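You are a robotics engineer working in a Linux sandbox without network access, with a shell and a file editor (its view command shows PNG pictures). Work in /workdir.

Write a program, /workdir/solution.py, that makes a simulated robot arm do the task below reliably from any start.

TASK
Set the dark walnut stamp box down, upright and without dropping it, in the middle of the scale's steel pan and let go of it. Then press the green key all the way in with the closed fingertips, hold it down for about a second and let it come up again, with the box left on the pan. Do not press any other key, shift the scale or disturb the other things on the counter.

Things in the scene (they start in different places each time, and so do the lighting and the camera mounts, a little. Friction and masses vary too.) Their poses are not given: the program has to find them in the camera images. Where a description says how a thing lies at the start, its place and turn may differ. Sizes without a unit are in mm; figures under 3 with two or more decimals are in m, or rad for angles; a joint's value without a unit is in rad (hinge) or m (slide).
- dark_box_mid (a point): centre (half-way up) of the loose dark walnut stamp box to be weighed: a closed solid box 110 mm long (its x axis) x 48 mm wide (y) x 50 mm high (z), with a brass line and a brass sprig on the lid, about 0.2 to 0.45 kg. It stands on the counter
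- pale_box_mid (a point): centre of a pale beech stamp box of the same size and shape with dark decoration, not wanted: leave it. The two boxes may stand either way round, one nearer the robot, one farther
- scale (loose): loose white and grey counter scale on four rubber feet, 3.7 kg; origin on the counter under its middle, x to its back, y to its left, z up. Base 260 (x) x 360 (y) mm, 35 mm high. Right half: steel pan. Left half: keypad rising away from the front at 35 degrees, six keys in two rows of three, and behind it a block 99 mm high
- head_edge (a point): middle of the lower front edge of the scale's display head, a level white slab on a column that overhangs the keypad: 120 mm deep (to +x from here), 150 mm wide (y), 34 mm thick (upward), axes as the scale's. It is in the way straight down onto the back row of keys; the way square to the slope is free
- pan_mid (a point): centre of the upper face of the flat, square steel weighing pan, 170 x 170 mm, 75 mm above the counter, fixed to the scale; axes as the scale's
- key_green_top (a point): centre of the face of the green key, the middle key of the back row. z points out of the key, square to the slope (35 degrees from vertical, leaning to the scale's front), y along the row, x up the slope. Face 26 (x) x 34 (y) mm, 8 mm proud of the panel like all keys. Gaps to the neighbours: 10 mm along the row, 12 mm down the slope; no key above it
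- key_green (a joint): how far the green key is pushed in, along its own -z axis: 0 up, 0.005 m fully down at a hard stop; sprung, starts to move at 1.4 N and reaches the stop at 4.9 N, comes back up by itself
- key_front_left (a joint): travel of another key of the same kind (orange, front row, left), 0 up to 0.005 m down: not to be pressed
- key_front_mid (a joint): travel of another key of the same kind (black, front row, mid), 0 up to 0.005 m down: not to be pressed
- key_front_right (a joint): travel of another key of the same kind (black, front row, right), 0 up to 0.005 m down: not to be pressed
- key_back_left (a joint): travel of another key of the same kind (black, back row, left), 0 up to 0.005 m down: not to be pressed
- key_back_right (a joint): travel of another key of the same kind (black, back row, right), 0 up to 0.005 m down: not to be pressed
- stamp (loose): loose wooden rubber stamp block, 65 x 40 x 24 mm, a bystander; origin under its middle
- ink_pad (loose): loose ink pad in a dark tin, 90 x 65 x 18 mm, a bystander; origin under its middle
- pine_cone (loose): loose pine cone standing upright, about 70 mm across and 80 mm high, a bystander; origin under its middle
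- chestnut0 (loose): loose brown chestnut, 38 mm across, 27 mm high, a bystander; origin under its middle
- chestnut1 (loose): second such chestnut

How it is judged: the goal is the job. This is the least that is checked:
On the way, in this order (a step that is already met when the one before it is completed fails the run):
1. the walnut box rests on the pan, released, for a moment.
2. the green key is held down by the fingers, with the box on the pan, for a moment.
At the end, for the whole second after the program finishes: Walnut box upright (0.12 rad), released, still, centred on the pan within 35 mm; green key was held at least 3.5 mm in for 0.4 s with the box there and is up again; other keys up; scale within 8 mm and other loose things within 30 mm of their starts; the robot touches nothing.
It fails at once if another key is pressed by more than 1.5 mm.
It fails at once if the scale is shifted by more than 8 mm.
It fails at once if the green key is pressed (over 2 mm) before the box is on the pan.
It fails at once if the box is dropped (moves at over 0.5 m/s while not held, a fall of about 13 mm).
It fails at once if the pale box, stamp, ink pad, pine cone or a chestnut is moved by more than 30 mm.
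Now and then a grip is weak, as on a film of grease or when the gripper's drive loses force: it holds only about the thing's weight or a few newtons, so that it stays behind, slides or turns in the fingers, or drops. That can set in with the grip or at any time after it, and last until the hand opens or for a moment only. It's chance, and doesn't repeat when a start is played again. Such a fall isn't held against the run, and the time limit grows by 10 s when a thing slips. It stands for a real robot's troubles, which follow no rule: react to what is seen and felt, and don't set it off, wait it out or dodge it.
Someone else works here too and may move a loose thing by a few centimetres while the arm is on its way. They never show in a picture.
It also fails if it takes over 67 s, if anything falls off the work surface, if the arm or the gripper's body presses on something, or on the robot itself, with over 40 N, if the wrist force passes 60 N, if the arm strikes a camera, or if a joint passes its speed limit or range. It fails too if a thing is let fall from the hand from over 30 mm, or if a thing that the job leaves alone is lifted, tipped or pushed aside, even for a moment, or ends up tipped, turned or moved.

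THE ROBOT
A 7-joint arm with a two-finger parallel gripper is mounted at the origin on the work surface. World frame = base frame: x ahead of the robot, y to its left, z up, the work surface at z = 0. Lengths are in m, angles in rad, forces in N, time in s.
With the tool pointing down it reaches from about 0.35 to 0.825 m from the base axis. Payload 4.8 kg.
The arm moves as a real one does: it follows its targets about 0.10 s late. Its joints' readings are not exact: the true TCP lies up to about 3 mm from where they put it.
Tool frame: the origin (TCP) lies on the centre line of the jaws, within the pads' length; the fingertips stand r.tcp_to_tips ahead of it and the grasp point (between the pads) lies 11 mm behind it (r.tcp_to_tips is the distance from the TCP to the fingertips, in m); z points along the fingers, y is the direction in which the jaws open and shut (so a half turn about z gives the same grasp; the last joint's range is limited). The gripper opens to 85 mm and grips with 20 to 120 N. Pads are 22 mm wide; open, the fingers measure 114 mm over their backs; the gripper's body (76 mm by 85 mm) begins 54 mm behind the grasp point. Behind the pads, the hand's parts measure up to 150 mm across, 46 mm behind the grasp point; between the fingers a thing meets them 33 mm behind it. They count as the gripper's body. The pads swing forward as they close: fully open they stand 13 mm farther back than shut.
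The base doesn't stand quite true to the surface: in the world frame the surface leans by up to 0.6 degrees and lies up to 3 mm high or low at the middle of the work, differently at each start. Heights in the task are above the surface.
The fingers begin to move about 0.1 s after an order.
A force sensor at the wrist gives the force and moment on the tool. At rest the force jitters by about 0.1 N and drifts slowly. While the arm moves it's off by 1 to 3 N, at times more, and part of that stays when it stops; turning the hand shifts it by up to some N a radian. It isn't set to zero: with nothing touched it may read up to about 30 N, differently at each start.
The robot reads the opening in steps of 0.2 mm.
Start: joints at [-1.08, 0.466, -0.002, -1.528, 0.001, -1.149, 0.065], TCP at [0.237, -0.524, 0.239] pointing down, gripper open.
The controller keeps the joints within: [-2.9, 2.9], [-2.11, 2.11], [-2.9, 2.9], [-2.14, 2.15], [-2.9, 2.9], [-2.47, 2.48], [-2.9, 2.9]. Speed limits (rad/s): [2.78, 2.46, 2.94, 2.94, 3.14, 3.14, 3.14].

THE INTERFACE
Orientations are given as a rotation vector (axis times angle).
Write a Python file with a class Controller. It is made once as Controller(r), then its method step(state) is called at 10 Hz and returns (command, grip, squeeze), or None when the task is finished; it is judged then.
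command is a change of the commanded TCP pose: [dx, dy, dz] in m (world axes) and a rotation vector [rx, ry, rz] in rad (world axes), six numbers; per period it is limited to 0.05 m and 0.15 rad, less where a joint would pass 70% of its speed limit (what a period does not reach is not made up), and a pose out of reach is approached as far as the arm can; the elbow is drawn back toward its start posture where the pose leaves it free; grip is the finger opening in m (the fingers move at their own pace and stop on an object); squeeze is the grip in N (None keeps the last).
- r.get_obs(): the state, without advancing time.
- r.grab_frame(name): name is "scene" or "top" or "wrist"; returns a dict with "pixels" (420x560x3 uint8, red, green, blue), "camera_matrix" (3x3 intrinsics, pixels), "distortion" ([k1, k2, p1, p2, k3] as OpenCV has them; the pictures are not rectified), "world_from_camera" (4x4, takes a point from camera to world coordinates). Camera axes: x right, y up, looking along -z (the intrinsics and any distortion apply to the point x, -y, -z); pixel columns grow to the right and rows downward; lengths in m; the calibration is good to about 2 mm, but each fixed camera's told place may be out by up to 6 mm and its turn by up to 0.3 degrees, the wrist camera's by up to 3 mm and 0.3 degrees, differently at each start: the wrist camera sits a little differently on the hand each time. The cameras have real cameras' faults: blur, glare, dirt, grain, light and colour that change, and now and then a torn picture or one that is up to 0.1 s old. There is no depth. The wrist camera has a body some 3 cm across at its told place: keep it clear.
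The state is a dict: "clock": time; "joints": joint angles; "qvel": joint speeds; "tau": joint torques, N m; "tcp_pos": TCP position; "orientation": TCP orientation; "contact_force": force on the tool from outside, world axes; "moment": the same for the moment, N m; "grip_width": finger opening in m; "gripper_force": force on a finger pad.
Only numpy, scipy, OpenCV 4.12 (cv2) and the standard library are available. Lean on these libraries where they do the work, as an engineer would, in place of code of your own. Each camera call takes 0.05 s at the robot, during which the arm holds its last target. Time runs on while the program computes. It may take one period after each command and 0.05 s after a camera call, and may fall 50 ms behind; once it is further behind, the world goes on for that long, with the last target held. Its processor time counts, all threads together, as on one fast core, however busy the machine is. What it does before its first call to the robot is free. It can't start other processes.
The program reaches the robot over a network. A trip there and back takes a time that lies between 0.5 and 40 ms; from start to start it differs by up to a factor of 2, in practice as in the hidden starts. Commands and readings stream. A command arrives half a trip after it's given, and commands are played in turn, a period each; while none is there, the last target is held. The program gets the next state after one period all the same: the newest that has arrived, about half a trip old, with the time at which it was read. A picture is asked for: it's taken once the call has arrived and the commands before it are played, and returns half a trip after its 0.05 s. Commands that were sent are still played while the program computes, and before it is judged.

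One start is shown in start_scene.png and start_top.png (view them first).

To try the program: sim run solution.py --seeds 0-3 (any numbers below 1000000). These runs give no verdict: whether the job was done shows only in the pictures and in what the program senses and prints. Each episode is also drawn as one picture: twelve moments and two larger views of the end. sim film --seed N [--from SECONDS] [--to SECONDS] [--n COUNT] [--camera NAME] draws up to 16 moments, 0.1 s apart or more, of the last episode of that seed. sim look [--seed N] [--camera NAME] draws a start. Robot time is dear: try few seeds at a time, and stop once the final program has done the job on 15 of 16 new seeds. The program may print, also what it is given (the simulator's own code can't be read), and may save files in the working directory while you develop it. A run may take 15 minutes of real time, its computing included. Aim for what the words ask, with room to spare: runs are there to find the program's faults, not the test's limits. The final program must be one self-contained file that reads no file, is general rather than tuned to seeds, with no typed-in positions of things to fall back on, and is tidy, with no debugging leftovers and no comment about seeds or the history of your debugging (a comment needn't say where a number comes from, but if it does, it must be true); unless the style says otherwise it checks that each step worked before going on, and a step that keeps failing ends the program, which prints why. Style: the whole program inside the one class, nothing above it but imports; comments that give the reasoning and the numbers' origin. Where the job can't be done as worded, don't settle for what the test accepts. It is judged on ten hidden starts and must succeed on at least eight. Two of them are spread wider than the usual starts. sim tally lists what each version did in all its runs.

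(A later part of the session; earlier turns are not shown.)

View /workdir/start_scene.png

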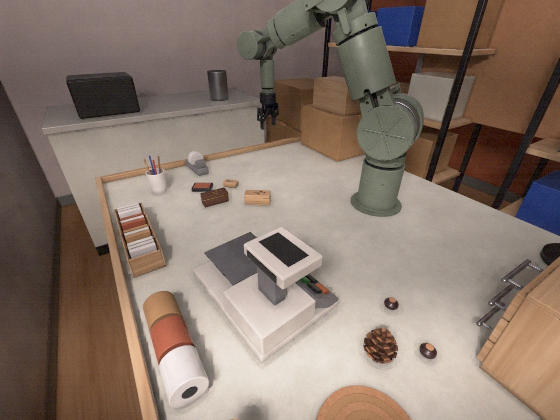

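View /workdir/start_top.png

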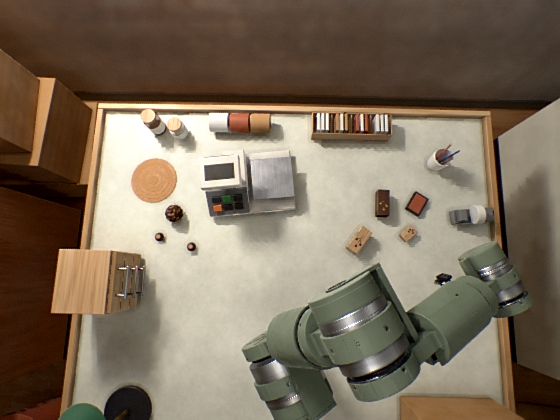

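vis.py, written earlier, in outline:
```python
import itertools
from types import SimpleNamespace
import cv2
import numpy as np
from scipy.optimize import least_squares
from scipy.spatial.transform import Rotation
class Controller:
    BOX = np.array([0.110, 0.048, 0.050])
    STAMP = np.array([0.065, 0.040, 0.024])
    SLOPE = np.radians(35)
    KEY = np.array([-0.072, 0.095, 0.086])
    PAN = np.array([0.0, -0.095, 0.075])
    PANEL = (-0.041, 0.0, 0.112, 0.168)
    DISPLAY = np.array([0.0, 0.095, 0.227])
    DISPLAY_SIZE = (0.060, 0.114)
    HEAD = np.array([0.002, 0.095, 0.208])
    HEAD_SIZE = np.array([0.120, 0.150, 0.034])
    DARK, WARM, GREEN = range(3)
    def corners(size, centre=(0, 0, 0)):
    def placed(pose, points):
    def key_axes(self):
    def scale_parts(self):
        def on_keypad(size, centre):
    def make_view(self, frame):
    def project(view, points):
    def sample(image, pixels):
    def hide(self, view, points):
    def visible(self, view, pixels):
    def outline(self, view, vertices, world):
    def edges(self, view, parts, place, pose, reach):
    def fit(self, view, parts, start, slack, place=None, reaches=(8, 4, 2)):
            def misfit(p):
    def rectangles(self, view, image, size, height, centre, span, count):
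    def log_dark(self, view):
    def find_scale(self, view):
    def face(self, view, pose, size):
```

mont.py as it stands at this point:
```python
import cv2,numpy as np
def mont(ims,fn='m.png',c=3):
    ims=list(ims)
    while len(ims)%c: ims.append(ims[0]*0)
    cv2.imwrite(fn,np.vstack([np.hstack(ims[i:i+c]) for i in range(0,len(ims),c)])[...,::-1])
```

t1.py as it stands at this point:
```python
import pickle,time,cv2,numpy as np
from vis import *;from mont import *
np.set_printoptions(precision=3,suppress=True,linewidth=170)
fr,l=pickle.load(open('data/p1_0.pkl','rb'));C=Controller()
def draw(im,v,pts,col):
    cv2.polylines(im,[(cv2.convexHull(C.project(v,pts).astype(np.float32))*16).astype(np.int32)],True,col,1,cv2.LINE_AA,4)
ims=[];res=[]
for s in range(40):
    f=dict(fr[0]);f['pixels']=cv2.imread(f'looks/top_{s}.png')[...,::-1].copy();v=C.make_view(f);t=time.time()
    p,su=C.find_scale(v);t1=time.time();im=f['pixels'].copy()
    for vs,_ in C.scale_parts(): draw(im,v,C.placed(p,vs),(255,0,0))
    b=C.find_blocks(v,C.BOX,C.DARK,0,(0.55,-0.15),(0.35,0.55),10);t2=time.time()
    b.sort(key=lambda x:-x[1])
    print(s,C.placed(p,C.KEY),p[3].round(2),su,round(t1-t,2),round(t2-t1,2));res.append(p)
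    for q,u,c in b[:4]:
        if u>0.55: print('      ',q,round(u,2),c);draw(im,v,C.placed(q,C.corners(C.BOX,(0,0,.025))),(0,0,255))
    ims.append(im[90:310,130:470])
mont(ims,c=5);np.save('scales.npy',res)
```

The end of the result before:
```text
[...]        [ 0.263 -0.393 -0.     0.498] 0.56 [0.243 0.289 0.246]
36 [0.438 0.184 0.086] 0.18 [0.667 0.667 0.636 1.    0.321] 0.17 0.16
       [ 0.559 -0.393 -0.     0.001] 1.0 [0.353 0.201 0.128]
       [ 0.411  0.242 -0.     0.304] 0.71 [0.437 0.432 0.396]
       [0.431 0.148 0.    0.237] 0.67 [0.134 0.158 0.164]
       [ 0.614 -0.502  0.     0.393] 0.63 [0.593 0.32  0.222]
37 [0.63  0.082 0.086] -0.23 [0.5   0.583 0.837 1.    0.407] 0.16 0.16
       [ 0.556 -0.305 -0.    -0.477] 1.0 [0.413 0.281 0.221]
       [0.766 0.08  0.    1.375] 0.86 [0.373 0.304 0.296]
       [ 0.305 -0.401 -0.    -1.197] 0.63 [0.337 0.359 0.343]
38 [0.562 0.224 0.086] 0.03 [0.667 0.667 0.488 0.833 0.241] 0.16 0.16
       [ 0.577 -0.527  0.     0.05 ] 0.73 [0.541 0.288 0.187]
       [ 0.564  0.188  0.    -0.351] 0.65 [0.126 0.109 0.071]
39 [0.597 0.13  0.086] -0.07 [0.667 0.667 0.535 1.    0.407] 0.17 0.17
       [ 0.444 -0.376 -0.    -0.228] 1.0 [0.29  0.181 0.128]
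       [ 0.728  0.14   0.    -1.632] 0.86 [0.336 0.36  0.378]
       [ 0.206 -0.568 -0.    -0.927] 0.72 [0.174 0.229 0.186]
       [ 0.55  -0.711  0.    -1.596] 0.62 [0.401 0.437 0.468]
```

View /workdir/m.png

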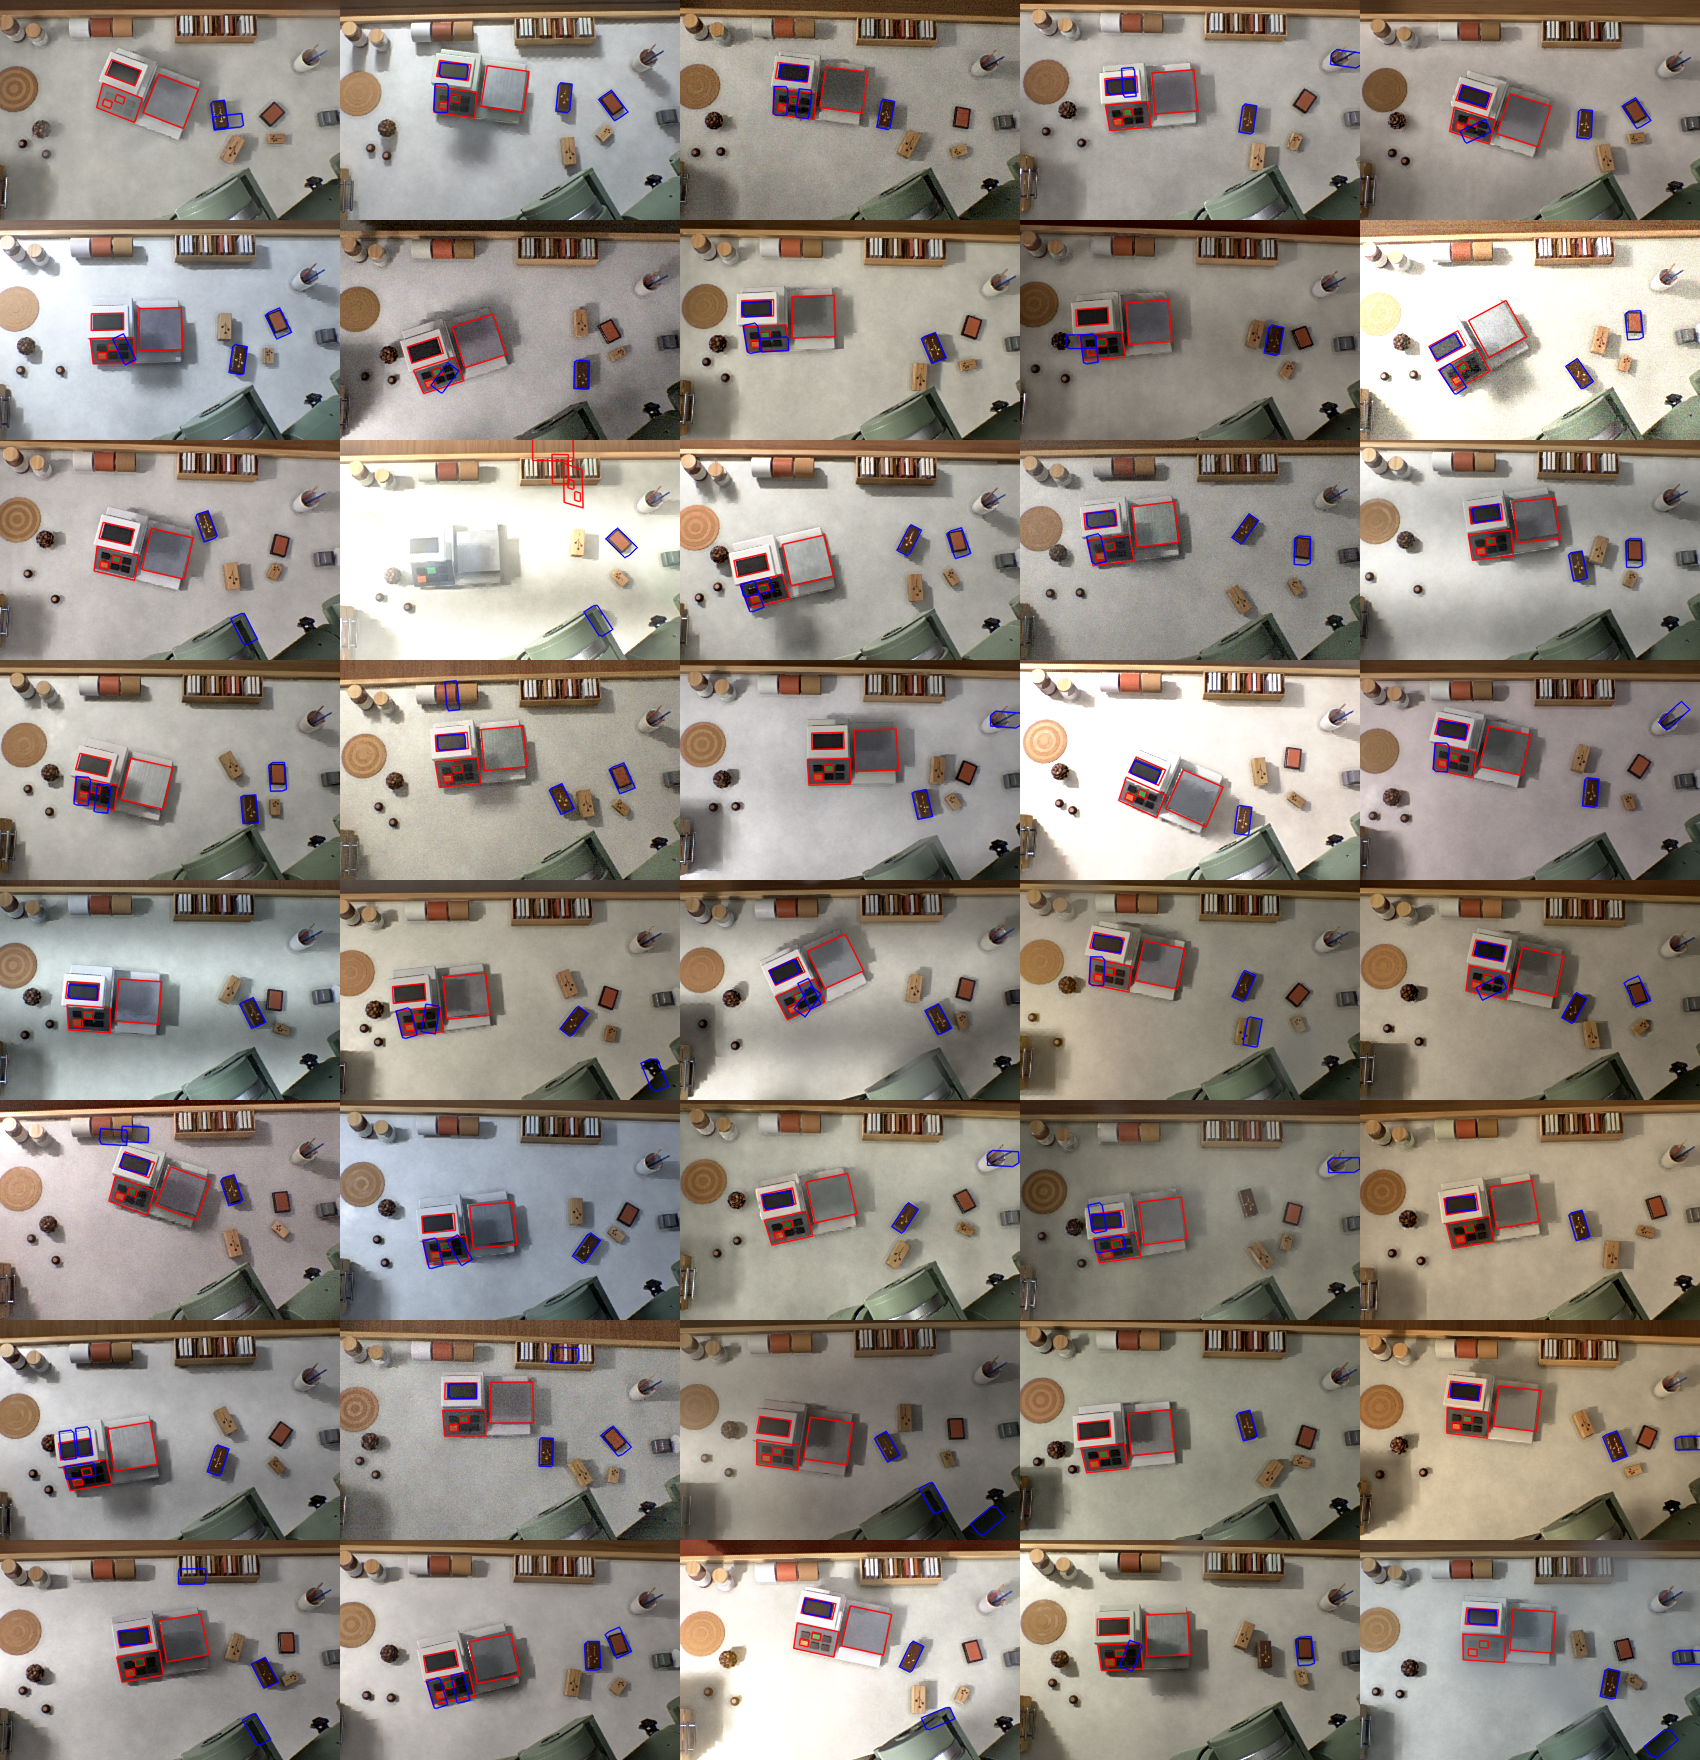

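```bash
cd /workdir; cat > t2.py <<'E'
import pickle,time,cv2,numpy as np,copy
from vis import *;from mont import *
np.set_printoptions(precision=4,suppress=True,linewidth=170)
fr,l=pickle.load(open('data/p1_0.pkl','rb'));C=Controller()
def draw(im,v,pts,col):
    cv2.polylines(im,[(cv2.convexHull(C.project(v,pts).astype(np.float32))*16).astype(np.int32)],True,col,1,cv2.LINE_AA,4)
p0=np.array([0,0,0.0015,-0.376]);p0[:2]=np.array([.613,.1442])-C.placed(p0,C.KEY)[:2]
ids=[5,6,7,8,9,10,13];V=[]
for i in ids:
    v=C.make_view(fr[i]);v.hidden[258:]=1;V.append(v)
x0=np.r_[p0,C.KEY,C.PANEL,C.DISPLAY,C.DISPLAY_SIZE,np.zeros(6)]
def setm(x):
    C.KEY=x[4:7];C.PANEL=x[7:11];C.DISPLAY=x[11:14];C.DISPLAY_SIZE=x[14:16]
def vw(v,x):
    w=copy.copy(v);w.eye=v.eye+v.axes@x[16:19];w.axes=v.axes@Rotation.from_rotvec(x[19:22]).as_matrix();return w
x=x0.copy()
for reach in (6,4,3,2):
    setm(x);D=[]
    for v in V:
        w=vw(v,x);parts=C.scale_parts()
        for k,(vs,cue) in enumerate(parts):
            w.hidden=v.hidden.copy()
            if k!=3: C.hide(w,C.placed(x[:4],C.corners(C.HEAD_SIZE+.004,C.HEAD)))
            e=C.edges(w,[(vs,cue)],C.placed,x[:4],reach)
            if e:
                B=np.linalg.lstsq(np.c_[vs,np.ones(len(vs))].T,np.c_[e[0],np.ones(len(e[0]))].T,rcond=1e-6)[0].T
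                D.append((v,k,B,e))
    def f(x):
        setm(x);P=C.scale_parts()
        return np.concatenate([((C.project(vw(v,x),C.placed(x[:4],B@P[k][0]))-e[2])*e[1]).sum(1)*np.clip(e[4]/.08,0,1) for v,k,B,e in D]+[x[16:19]/.001,x[19:22]/.002])
    r=least_squares(f,x,loss='cauchy',f_scale=0.7,x_scale=0.001);x=r.x
    print(x[:4],'key',x[4:7],'panel',x[7:11],'disp',x[11:16],'cam',x[16:],np.median(abs(r.fun)))
setm(x);ims=[]
for i,v in zip(ids,V):
    im=fr[i]['pixels'].copy();w=vw(v,x)
    for vs,_ in C.scale_parts(): draw(im,w,C.placed(x[:4],vs),(255,0,0))
    draw(im,w,C.placed(x[:4],C.corners(C.HEAD_SIZE,C.HEAD)),(0,0,255));ims.append(im)
mont(ims[:6])
E
python3 t2.py
```

View /workdir/m.png

```bash
cd /workdir; python3 -c "
import pickle,cv2;from mont import *
fr,l=pickle.load(open('data/p1_0.pkl','rb'));cv2.imwrite('n.png',cv2.resize(fr[11]['pixels'][130:330,210:410,::-1],None,fx=5,fy=5,interpolation=cv2.INTER_CUBIC))"
```

View /workdir/n.png

```text
[ 0.6489  0.0354  0.0036 -0.3707] key [-0.0735  0.0912  0.087 ] panel [-0.0392 -0.0009  0.1115  0.1682] disp [-0.0009  0.0897  0.2252  0.0601  0.1114] cam [-0.0037 -0.0006 -0.0003  0.0073  0.0058 -0.0033] 0.425977199361623
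[ 0.6503  0.0377  0.0032 -0.3721] key [-0.0743  0.0887  0.0877] panel [-0.039  -0.0011  0.1113  0.1682] disp [-0.0015  0.0873  0.2256  0.06    0.1114] cam [-0.0042 -0.0005 -0.0002  0.0084  0.0065 -0.0026] 0.3681138749711351
[ 0.6502  0.0381  0.0032 -0.3719] key [-0.0742  0.0885  0.0873] panel [-0.0389 -0.0012  0.1114  0.1684] disp [-0.0014  0.087   0.2256  0.0601  0.1114] cam [-0.0041 -0.0005 -0.0002  0.0075  0.0062 -0.0028] 0.4114607919594364
[ 0.6504  0.038   0.0033 -0.3723] key [-0.0745  0.0885  0.0875] panel [-0.0388 -0.0012  0.1114  0.1683] disp [-0.0015  0.087   0.2257  0.0601  0.1114] cam [-0.0042 -0.0007 -0.0004  0.0074  0.0065 -0.0028] 0.3288716152586342
```

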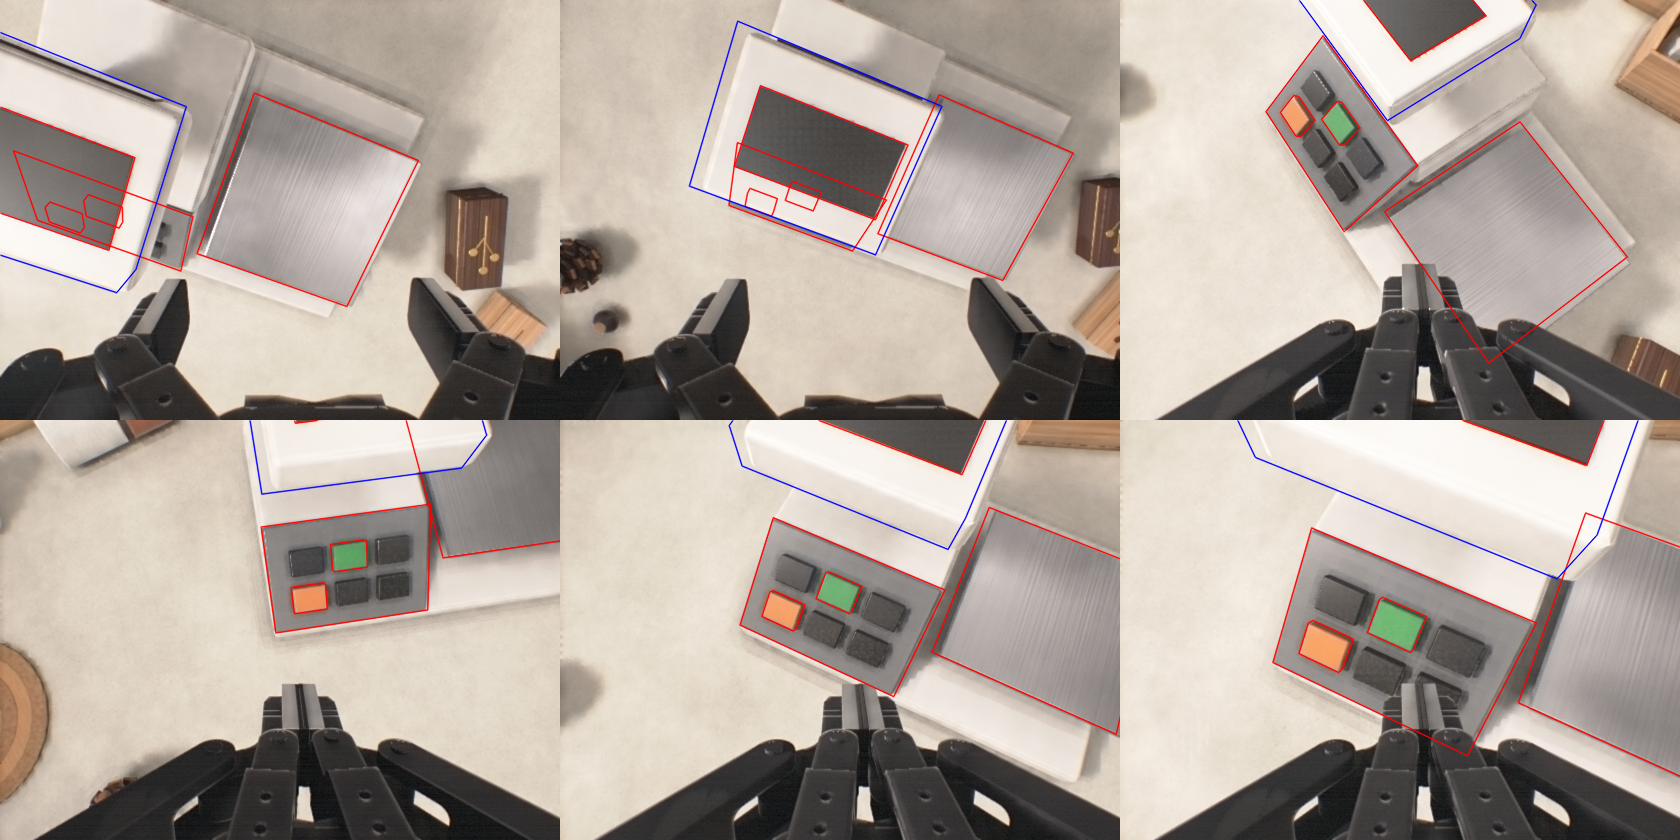

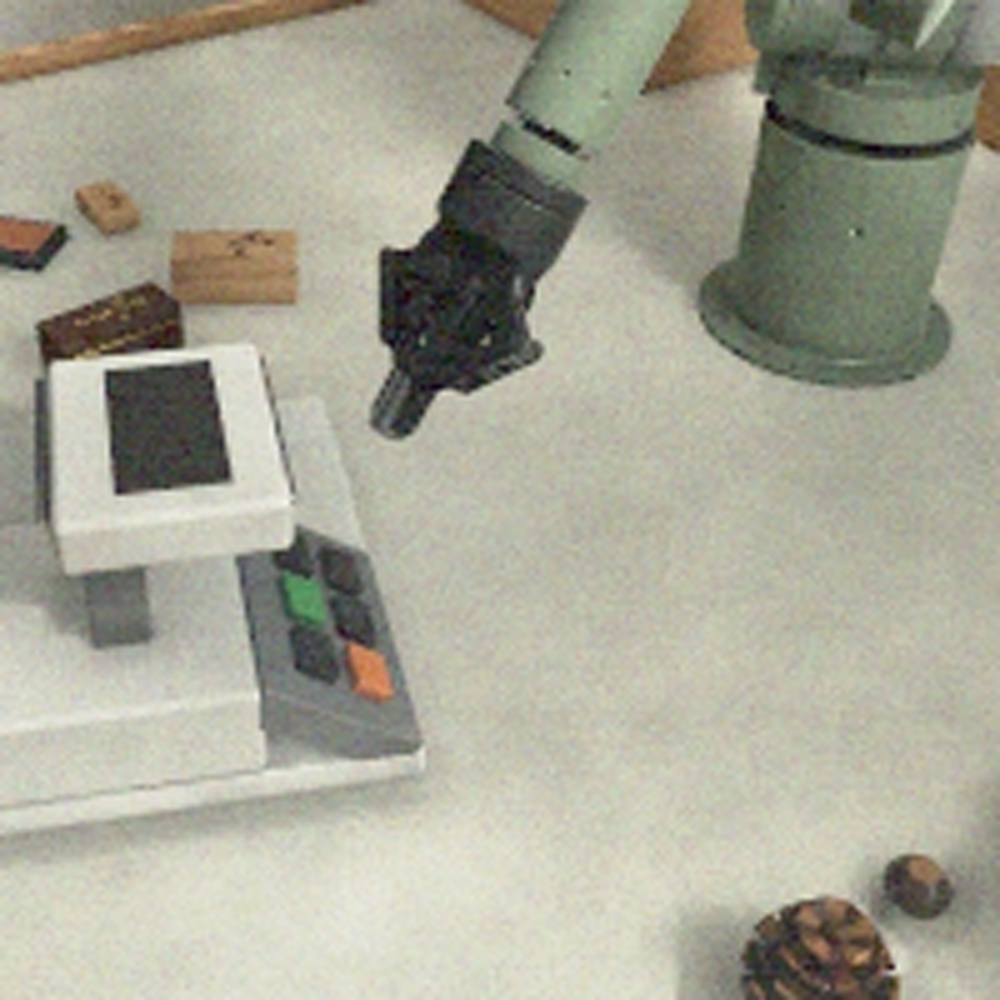

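```bash
cd /workdir; cat > ik.py <<'E'
import numpy as np,pickle,time
from scipy.spatial.transform import Rotation as R
from vis import Controller
np.set_printoptions(precision=2,suppress=True,linewidth=170)
AX=np.array([[0,0,1],[0,1,0],[0,0,1],[0,-1,0],[0,0,1],[0,-1,0],[0,0,1.]])
LK=np.array([[0,.1096,.3471],[0,0,.4634],[0,-.0833,0],[0,0,.4012],[0,-.0638,0],[0,0,.3576],[0,0,0]])
LIM=np.array([2.9,2.11,2.9,2.14,2.9,2.47,2.9]);Q0=np.array([-1.08,.466,0,-1.528,0,-1.149,.065])
def fk(q):
    n=len(q);M=np.tile(np.eye(3),(n,1,1));p=np.zeros((n,3));os=[];ax=[]
    for i in range(7):
        os.append(p);ax.append(M@AX[i]);M=M@R.from_rotvec(q[:,i:i+1]*AX[i]).as_matrix();p=p+M@LK[i]
    J=np.stack([np.c_[np.cross(a,p-o),a] for a,o in zip(ax,os)],2)
    return p,M*[-1,-1,1],J
def ik(q,P,M,it=60,k=0.05):
    for i in range(it):
        p,m,J=fk(q);e=np.c_[P-p,R.from_matrix(M@m.transpose(0,2,1)).as_rotvec()]
        e*=np.minimum(1,0.15/(np.linalg.norm(e,axis=1,keepdims=True)+1e-9))
        Ji=J.transpose(0,2,1)@np.linalg.inv(J@J.transpose(0,2,1)+1e-4*np.eye(6));z=k*(Q0-q)
        q=np.clip(q+z+(Ji@(e-(J@z[...,None])[...,0])[...,None])[...,0],-LIM,LIM)
    return q,np.linalg.norm(e,axis=1)
if __name__=='__main__':
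    fr,l=pickle.load(open('data/p1_0.pkl','rb'))
    q=np.array([f['st']['joints'] for f in fr]);p,m,J=fk(q)
    for i in range(2,len(q)):
        n=np.linalg.svd(J[i])[2][-1];n*=np.sign(n[2]);print(q[i],n,round(n@(Q0-q[i]),3))
    print(ik(q,p,m,200)[0])
    C=Controller();S=np.load('scales.npy');K=np.array([-.072,.095,.083])
    keys=[(.41,.23,.3),(.429,.21,.5),(.43,.2,.08),(.478,.135,-.43),(.524,.067,.17),(.58,.03,0),(.55,.15,.43),(.62,.16,-.15),(.40,.12,.2),(.44,.05,-.3)]
    g=np.array(np.meshgrid(np.radians(np.arange(10,46,2.5)),np.radians(np.arange(-30,31,5)),np.radians(np.arange(-180,180,15)),indexing='ij')).reshape(3,-1).T
    O=R.from_euler('YXZ',np.c_[-g[:,0],np.pi-g[:,1],g[:,2]]).as_matrix()
    nrm=np.array([-np.sin(.611),0,np.cos(.611)]);off=np.degrees(np.arccos(np.clip(-O[:,:,2]@nrm,-1,1)))
    a=np.linspace(0,2*np.pi,16,endpoint=False)
    hand=[(.042*np.cos(t),.046*np.sin(t),-b,0) for t in a for b in np.arange(.073,.18,.01)]+[(x,s*y,-b,0) for x in(-.014,.014) for s in(-1,1) for y,b in((.033,.045),(.048,.062),(.064,.08),(.064,.095),(.05,.11))]+[(.073,0,-.142,.02)]
    hand=np.array(hand);tip=C.corners((.022,.014,0))
    tp=np.einsum('nij,kj->nki',O,tip);h=tp@nrm;w=np.exp(-(h-h.min(1,keepdims=True))/.001);c=(tp*w[...,None]).sum(1)/w.sum(1)[:,None]
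    org=-c*0.7-0.005*nrm
    pts=np.einsum('nij,kj->nki',O,hand[:,:3])+org[:,None]
    cl=(np.linalg.norm(np.maximum(abs(pts-[.073,0,.1205])-[.06,.075,.017],0),axis=2)-hand[:,3]).min(1)
    ok=np.where((cl>.010)&(off<32))[0];print(len(ok))
    for x,y,yaw in keys:
        Z=R.from_euler('z',yaw).as_matrix();M=Z@O[ok];P=org[ok]@Z.T+[x,y,.083]-.008*M[:,:,2]
        q=np.tile([np.arctan2(y,x),.5,0,-1.8,0,-.8,0],(len(ok),1));q[:,6]=g[ok,2]
        q,e=ik(q,P,M,80,0.0)
        print('key',x,y,yaw)
        for name,sel in(('fwd',abs(g[ok,2])<1.2),('back',abs(g[ok,2])>1.2)):
            cost=off[ok]+1e4*e+40*np.maximum(abs(q[:,2])-.15,0)+200*np.maximum(-q[:,3]-2.08,0)+200*np.maximum(abs(q[:,6])-2.7,0)+1e3*~sel+50*np.maximum(q[:,5]+.25,0)
            i=cost.argmin();print('   ',name,np.degrees(g[ok[i]]),'off %.0f cl %.0f e %.4f'%(off[ok[i]],cl[ok[i]]*1e3,e[i]),q[i])
E
time python3 ik.py
```

```text
[-0.64  0.49  0.2  -1.45 -0.11 -1.21 -0.13] [-0.49 -0.14  0.71 -0.23 -0.32  0.02  0.27] 0.114
[-0.63  0.69  0.2  -1.43 -0.15 -1.03 -0.4 ] [-0.42 -0.13  0.65 -0.24 -0.46  0.01  0.34] 0.193
[-0.54  0.51  0.18 -1.29 -0.09 -1.35 -0.37] [-0.47 -0.16  0.72 -0.24 -0.33  0.02  0.26] 0.273
[-0.11  0.52  0.19 -1.25 -0.1  -1.38  0.08] [-0.46 -0.15  0.73 -0.24 -0.34  0.02  0.26] 0.354
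[ 0.08  0.52  0.22 -1.11 -0.11 -1.53  0.28] [-0.45 -0.16  0.74 -0.24 -0.33  0.02  0.24] 0.394
[-0.15  0.1  -0.04 -1.94  0.5  -0.8  -1.09] [-0.65 -0.17  0.7  -0.18 -0.11  0.05  0.09] 0.639
[ 0.84  0.35 -0.02 -1.78 -0.58 -0.98  1.68] [-0.56 -0.18  0.69 -0.2  -0.28 -0.1   0.22] 0.504
[ 1.24  0.31 -0.79 -2.14 -0.18 -0.24  0.63] [-0.21 -0.17  0.25 -0.13 -0.69  0.03  0.6 ] 0.077
[ 0.89  0.45 -0.54 -2.12 -0.03 -0.06  0.44] [-0.06 -0.04  0.07 -0.12 -0.71  0.1   0.68] -0.301
[ 0.89  0.45 -0.54 -2.12 -0.03 -0.06  0.44] [-0.06 -0.04  0.07 -0.12 -0.71  0.1   0.68] -0.301
[ 0.89  0.45 -0.54 -2.12 -0.03 -0.06  0.44] [-0.06 -0.04  0.07 -0.12 -0.71  0.1   0.68] -0.301
[ 1.16  0.48 -0.68 -2.14  1.13  0.15 -0.6 ] [-0.28 -0.19  0.23  0.01  0.53  0.07 -0.74] -0.391
[[-1.08  0.47 -0.   -1.53  0.   -1.15  0.07]
 [-1.08  0.47 -0.   -1.53  0.   -1.15  0.07]
 [-0.7   0.47  0.29 -1.47 -0.14 -1.21 -0.09]
 [-0.72  0.67  0.33 -1.48 -0.24 -1.03 -0.33]
 [-0.68  0.47  0.38 -1.36 -0.17 -1.35 -0.3 ]
 [-0.3   0.48  0.47 -1.34 -0.22 -1.37  0.18]
 [-0.13  0.46  0.55 -1.22 -0.24 -1.52  0.38]
 [-0.49  0.02  0.32 -2.03  0.48 -0.78 -1.06]
 [ 0.34  0.23  0.59 -1.95 -0.73 -1.06  1.83]
 [ 1.15  0.24 -0.69 -2.14 -0.43 -0.24  0.84]
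 [ 0.91  0.47 -0.56 -2.09  0.15 -0.09  0.26]
 [ 0.91  0.47 -0.56 -2.09  0.15 -0.09  0.26]
 [ 0.91  0.47 -0.56 -2.09  0.15 -0.09  0.26]
 [ 1.29  0.58 -0.77 -2.14  0.71  0.15 -0.06]]
1813
key 0.41 0.23 0.3
    fwd [27.5 30.  45. ] off 31 cl 12 e 0.0000 [ 1.62  0.97 -0.71 -2.06 -0.31 -0.39  2.04]
    back [  20.   20. -150.] off 25 cl 10 e 0.0000 [ 1.41  0.75 -0.58 -2.1  -0.3  -0.35 -1.6 ]
key 0.429 0.21 0.5
    fwd [ 27.5 -30.  -45. ] off 31 cl 12 e 0.0065 [-0.21  0.5   0.24 -2.14  1.05 -0.67 -2.33]
    back [ 20. -25. 165.] off 29 cl 13 e 0.0026 [-0.13  0.45  0.28 -2.14  0.82 -0.59  1.71]
key 0.43 0.2 0.08
    fwd [27.5 20.  45. ] off 21 cl 10 e 0.0000 [ 1.46  0.88 -0.7  -2.08 -0.22 -0.32  1.98]
    back [  20.   15. -150.] off 21 cl 12 e 0.0000 [ 1.27  0.72 -0.55 -2.08 -0.23 -0.37 -1.59]
key 0.478 0.135 -0.43
    fwd [30.  5. 30.] off 7 cl 14 e 0.0000 [ 1.25  0.87 -0.71 -2.05 -0.   -0.25  1.76]
    back [  22.5    0.  -180. ] off 13 cl 16 e 0.0000 [ 1.03  0.69 -0.54 -2.08 -0.02 -0.25 -2.06]
key 0.524 0.067 0.17
    fwd [ 27.5 -30.  -45. ] off 31 cl 12 e 0.0000 [-0.69  0.52  0.53 -2.11  0.88 -0.55 -2.09]
    back [ 20. -20. 150.] off 25 cl 10 e 0.0000 [-0.43  0.45  0.39 -2.1   0.62 -0.46  1.75]
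key 0.58 0.03 0
    fwd [27.5  0.  45. ] off 8 cl 11 e 0.0000 [ 0.3   0.55 -0.16 -2.12  0.04 -0.01  0.93]
    back [  20.    0. -150.] off 15 cl 11 e 0.0000 [ 0.24  0.54 -0.11 -2.01  0.01 -0.24 -2.47]
key 0.55 0.15 0.43
    fwd [ 27.5 -20.  -45. ] off 21 cl 10 e 0.0000 [-0.41  0.5   0.53 -2.06  0.67 -0.43 -1.86]
    back [ 20.   0. 165.] off 15 cl 13 e 0.0000 [ 0.26  0.48  0.06 -2.07  0.07 -0.25  2.69]
key 0.62 0.16 -0.15
    fwd [27.5  0.  45. ] off 8 cl 11 e 0.0000 [ 0.77  0.76 -0.42 -1.86 -0.04 -0.18  1.49]
    back [  22.5   -5.  -180. ] off 13 cl 16 e 0.0000 [ 0.54  0.65 -0.2  -1.87 -0.01 -0.25 -2.6 ]
key 0.4 0.12 0.2
    fwd [27.5 30.  45. ] off 31 cl 12 e 0.0380 [ 1.6   1.06 -0.84 -2.14  0.1  -0.25  1.67]
    back [ 20.  20. 165.] off 25 cl 11 e 0.0000 [ 1.46  0.96 -0.92 -2.09  0.71 -0.35  2.9 ]
key 0.44 0.05 -0.3
    fwd [27.5 25.  45. ] off 26 cl 12 e 0.0000 [ 1.19  0.9  -0.68 -2.06 -0.24 -0.46  2.11]
    back [  20.   20. -180.] off 25 cl 12 e 0.0000 [ 1.03  0.75 -0.56 -2.08 -0.25 -0.48 -1.97]

real	0m4.386s
user	0m4.908s
sys	0m0.080s
```

```bash
cd /workdir; cat > ik2.py <<'E'
from ik import *
fr,l=pickle.load(open('data/p1_0.pkl','rb'))
Q=np.array([s['joints'] for s in l]);P,M,_=fk(Q)
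for k in (0,0.003,0.01,0.02,0.05):
  for it in (3,10):
    q=Q[:1];out=[]
    for i in range(len(Q)):
        q,e=ik(q,P[i:i+1],M[i:i+1],1,k);q,e=ik(q,P[i:i+1],M[i:i+1],it,0);out.append(q[0])
    out=np.array(out);print(k,it,abs(out-Q).max(0),abs(out-Q)[:100].max(0))
for i in range(95,len(Q),2):print(round(l[i]['clock'],1),Q[i],P[i])
E
python3 ik2.py
```

```text
0 3 [1.09 0.49 1.12 0.26 3.78 0.47 3.38] [0.33 0.08 0.38 0.12 0.14 0.02 0.12]
0 10 [0.46 0.17 0.52 0.14 0.76 0.09 0.94] [0.33 0.08 0.38 0.12 0.14 0.02 0.12]
0.003 3 [1.09 0.52 1.12 0.26 3.77 0.47 3.37] [0.33 0.08 0.38 0.12 0.14 0.02 0.12]
0.003 10 [0.47 0.17 0.53 0.14 0.76 0.09 0.93] [0.33 0.08 0.38 0.12 0.14 0.02 0.12]
0.01 3 [1.08 0.6  1.11 0.26 3.76 0.45 3.36] [0.33 0.08 0.38 0.12 0.14 0.02 0.12]
0.01 10 [0.49 0.18 0.56 0.15 0.74 0.09 0.91] [0.33 0.08 0.38 0.12 0.14 0.02 0.12]
0.02 3 [1.07 0.66 1.1  0.25 3.75 0.44 3.36] [0.32 0.08 0.38 0.12 0.14 0.02 0.11]
0.02 10 [0.51 0.18 0.58 0.15 0.72 0.09 0.88] [0.32 0.08 0.38 0.12 0.14 0.02 0.11]
0.05 3 [1.08 0.67 1.07 0.24 3.74 0.44 3.35] [0.33 0.08 0.38 0.11 0.14 0.02 0.11]
0.05 10 [0.55 0.21 0.63 0.17 0.66 0.08 0.81] [0.33 0.08 0.38 0.11 0.14 0.02 0.11]
9.9 [-0.15  0.1  -0.03 -1.94  0.5  -0.8  -1.08] [ 0.52 -0.    0.29]
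10.1 [-0.15  0.1  -0.04 -1.94  0.5  -0.8  -1.09] [ 0.52 -0.    0.29]
10.4 [-0.14  0.1  -0.05 -1.94  0.5  -0.79 -1.08] [ 0.52 -0.    0.29]
10.6 [-0.09  0.09 -0.05 -1.96  0.48 -0.75 -0.98] [0.52 0.01 0.28]
10.8 [-0.01  0.06 -0.04 -2.01  0.4  -0.67 -0.77] [0.52 0.03 0.28]
11.0 [ 0.11  0.03 -0.02 -2.06  0.23 -0.58 -0.41] [0.51 0.06 0.29]
11.2 [ 0.24  0.02 -0.   -2.11 -0.01 -0.52  0.03] [0.51 0.09 0.29]
11.4 [ 0.39  0.03 -0.02 -2.13 -0.25 -0.51  0.47] [0.51 0.12 0.29]
11.6 [ 0.52  0.07 -0.01 -2.12 -0.46 -0.57  0.9 ] [0.51 0.15 0.28]
11.8 [ 0.63  0.14  0.01 -2.07 -0.58 -0.68  1.24] [0.51 0.19 0.28]
12.0 [ 0.71  0.21  0.02 -1.98 -0.61 -0.8   1.45] [0.51 0.22 0.28]
12.2 [ 0.76  0.27  0.02 -1.89 -0.61 -0.89  1.59] [0.51 0.25 0.28]
12.4 [ 0.8   0.32  0.02 -1.83 -0.6  -0.95  1.66] [0.51 0.27 0.28]
12.6 [ 0.82  0.34  0.01 -1.79 -0.59 -0.98  1.68] [0.51 0.28 0.28]
12.8 [ 0.84  0.34 -0.01 -1.79 -0.59 -0.98  1.68] [0.51 0.28 0.29]
13.1 [ 0.85  0.35 -0.03 -1.78 -0.58 -0.98  1.67] [0.51 0.28 0.28]
13.3 [ 0.86  0.35 -0.05 -1.81 -0.58 -0.93  1.64] [0.52 0.27 0.28]
13.5 [ 0.87  0.29 -0.11 -1.92 -0.62 -0.81  1.57] [0.51 0.24 0.27]
13.7 [ 0.87  0.21 -0.18 -2.06 -0.69 -0.64  1.45] [0.51 0.21 0.27]
13.9 [ 1.    0.19 -0.42 -2.14 -0.66 -0.44  1.24] [0.5  0.17 0.27]
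14.1 [ 1.22  0.29 -0.74 -2.14 -0.37 -0.29  0.87] [0.49 0.14 0.26]
14.3 [ 1.24  0.32 -0.79 -2.14 -0.2  -0.25  0.65] [0.49 0.13 0.25]
14.5 [ 1.24  0.31 -0.79 -2.14 -0.18 -0.25  0.63] [0.49 0.13 0.25]
14.7 [ 1.24  0.31 -0.79 -2.14 -0.18 -0.24  0.62] [0.49 0.13 0.25]
14.9 [ 1.12  0.34 -0.71 -2.14 -0.12 -0.18  0.55] [0.51 0.13 0.24]
15.1 [ 0.93  0.43 -0.57 -2.13 -0.07 -0.09  0.48] [0.54 0.13 0.2 ]
15.3 [ 0.89  0.46 -0.54 -2.13 -0.05 -0.06  0.45] [0.54 0.12 0.18]
15.5 [ 0.89  0.45 -0.54 -2.12 -0.03 -0.06  0.44] [0.54 0.13 0.19]
15.9 [ 0.92  0.46 -0.56 -2.12  0.04 -0.04  0.37] [0.55 0.13 0.19]
16.1 [ 0.97  0.49 -0.6  -2.13  0.43  0.02  0.01] [0.53 0.13 0.18]
16.3 [ 0.96  0.45 -0.57 -2.13  0.84  0.07 -0.42] [0.53 0.14 0.18]
16.5 [ 1.1   0.45 -0.65 -2.13  1.12  0.14 -0.62] [0.52 0.15 0.2 ]
16.7 [ 1.16  0.47 -0.68 -2.13  1.14  0.15 -0.61] [0.51 0.16 0.2 ]
16.9 [ 1.16  0.48 -0.68 -2.14  1.13  0.15 -0.6 ] [0.51 0.16 0.2 ]
```

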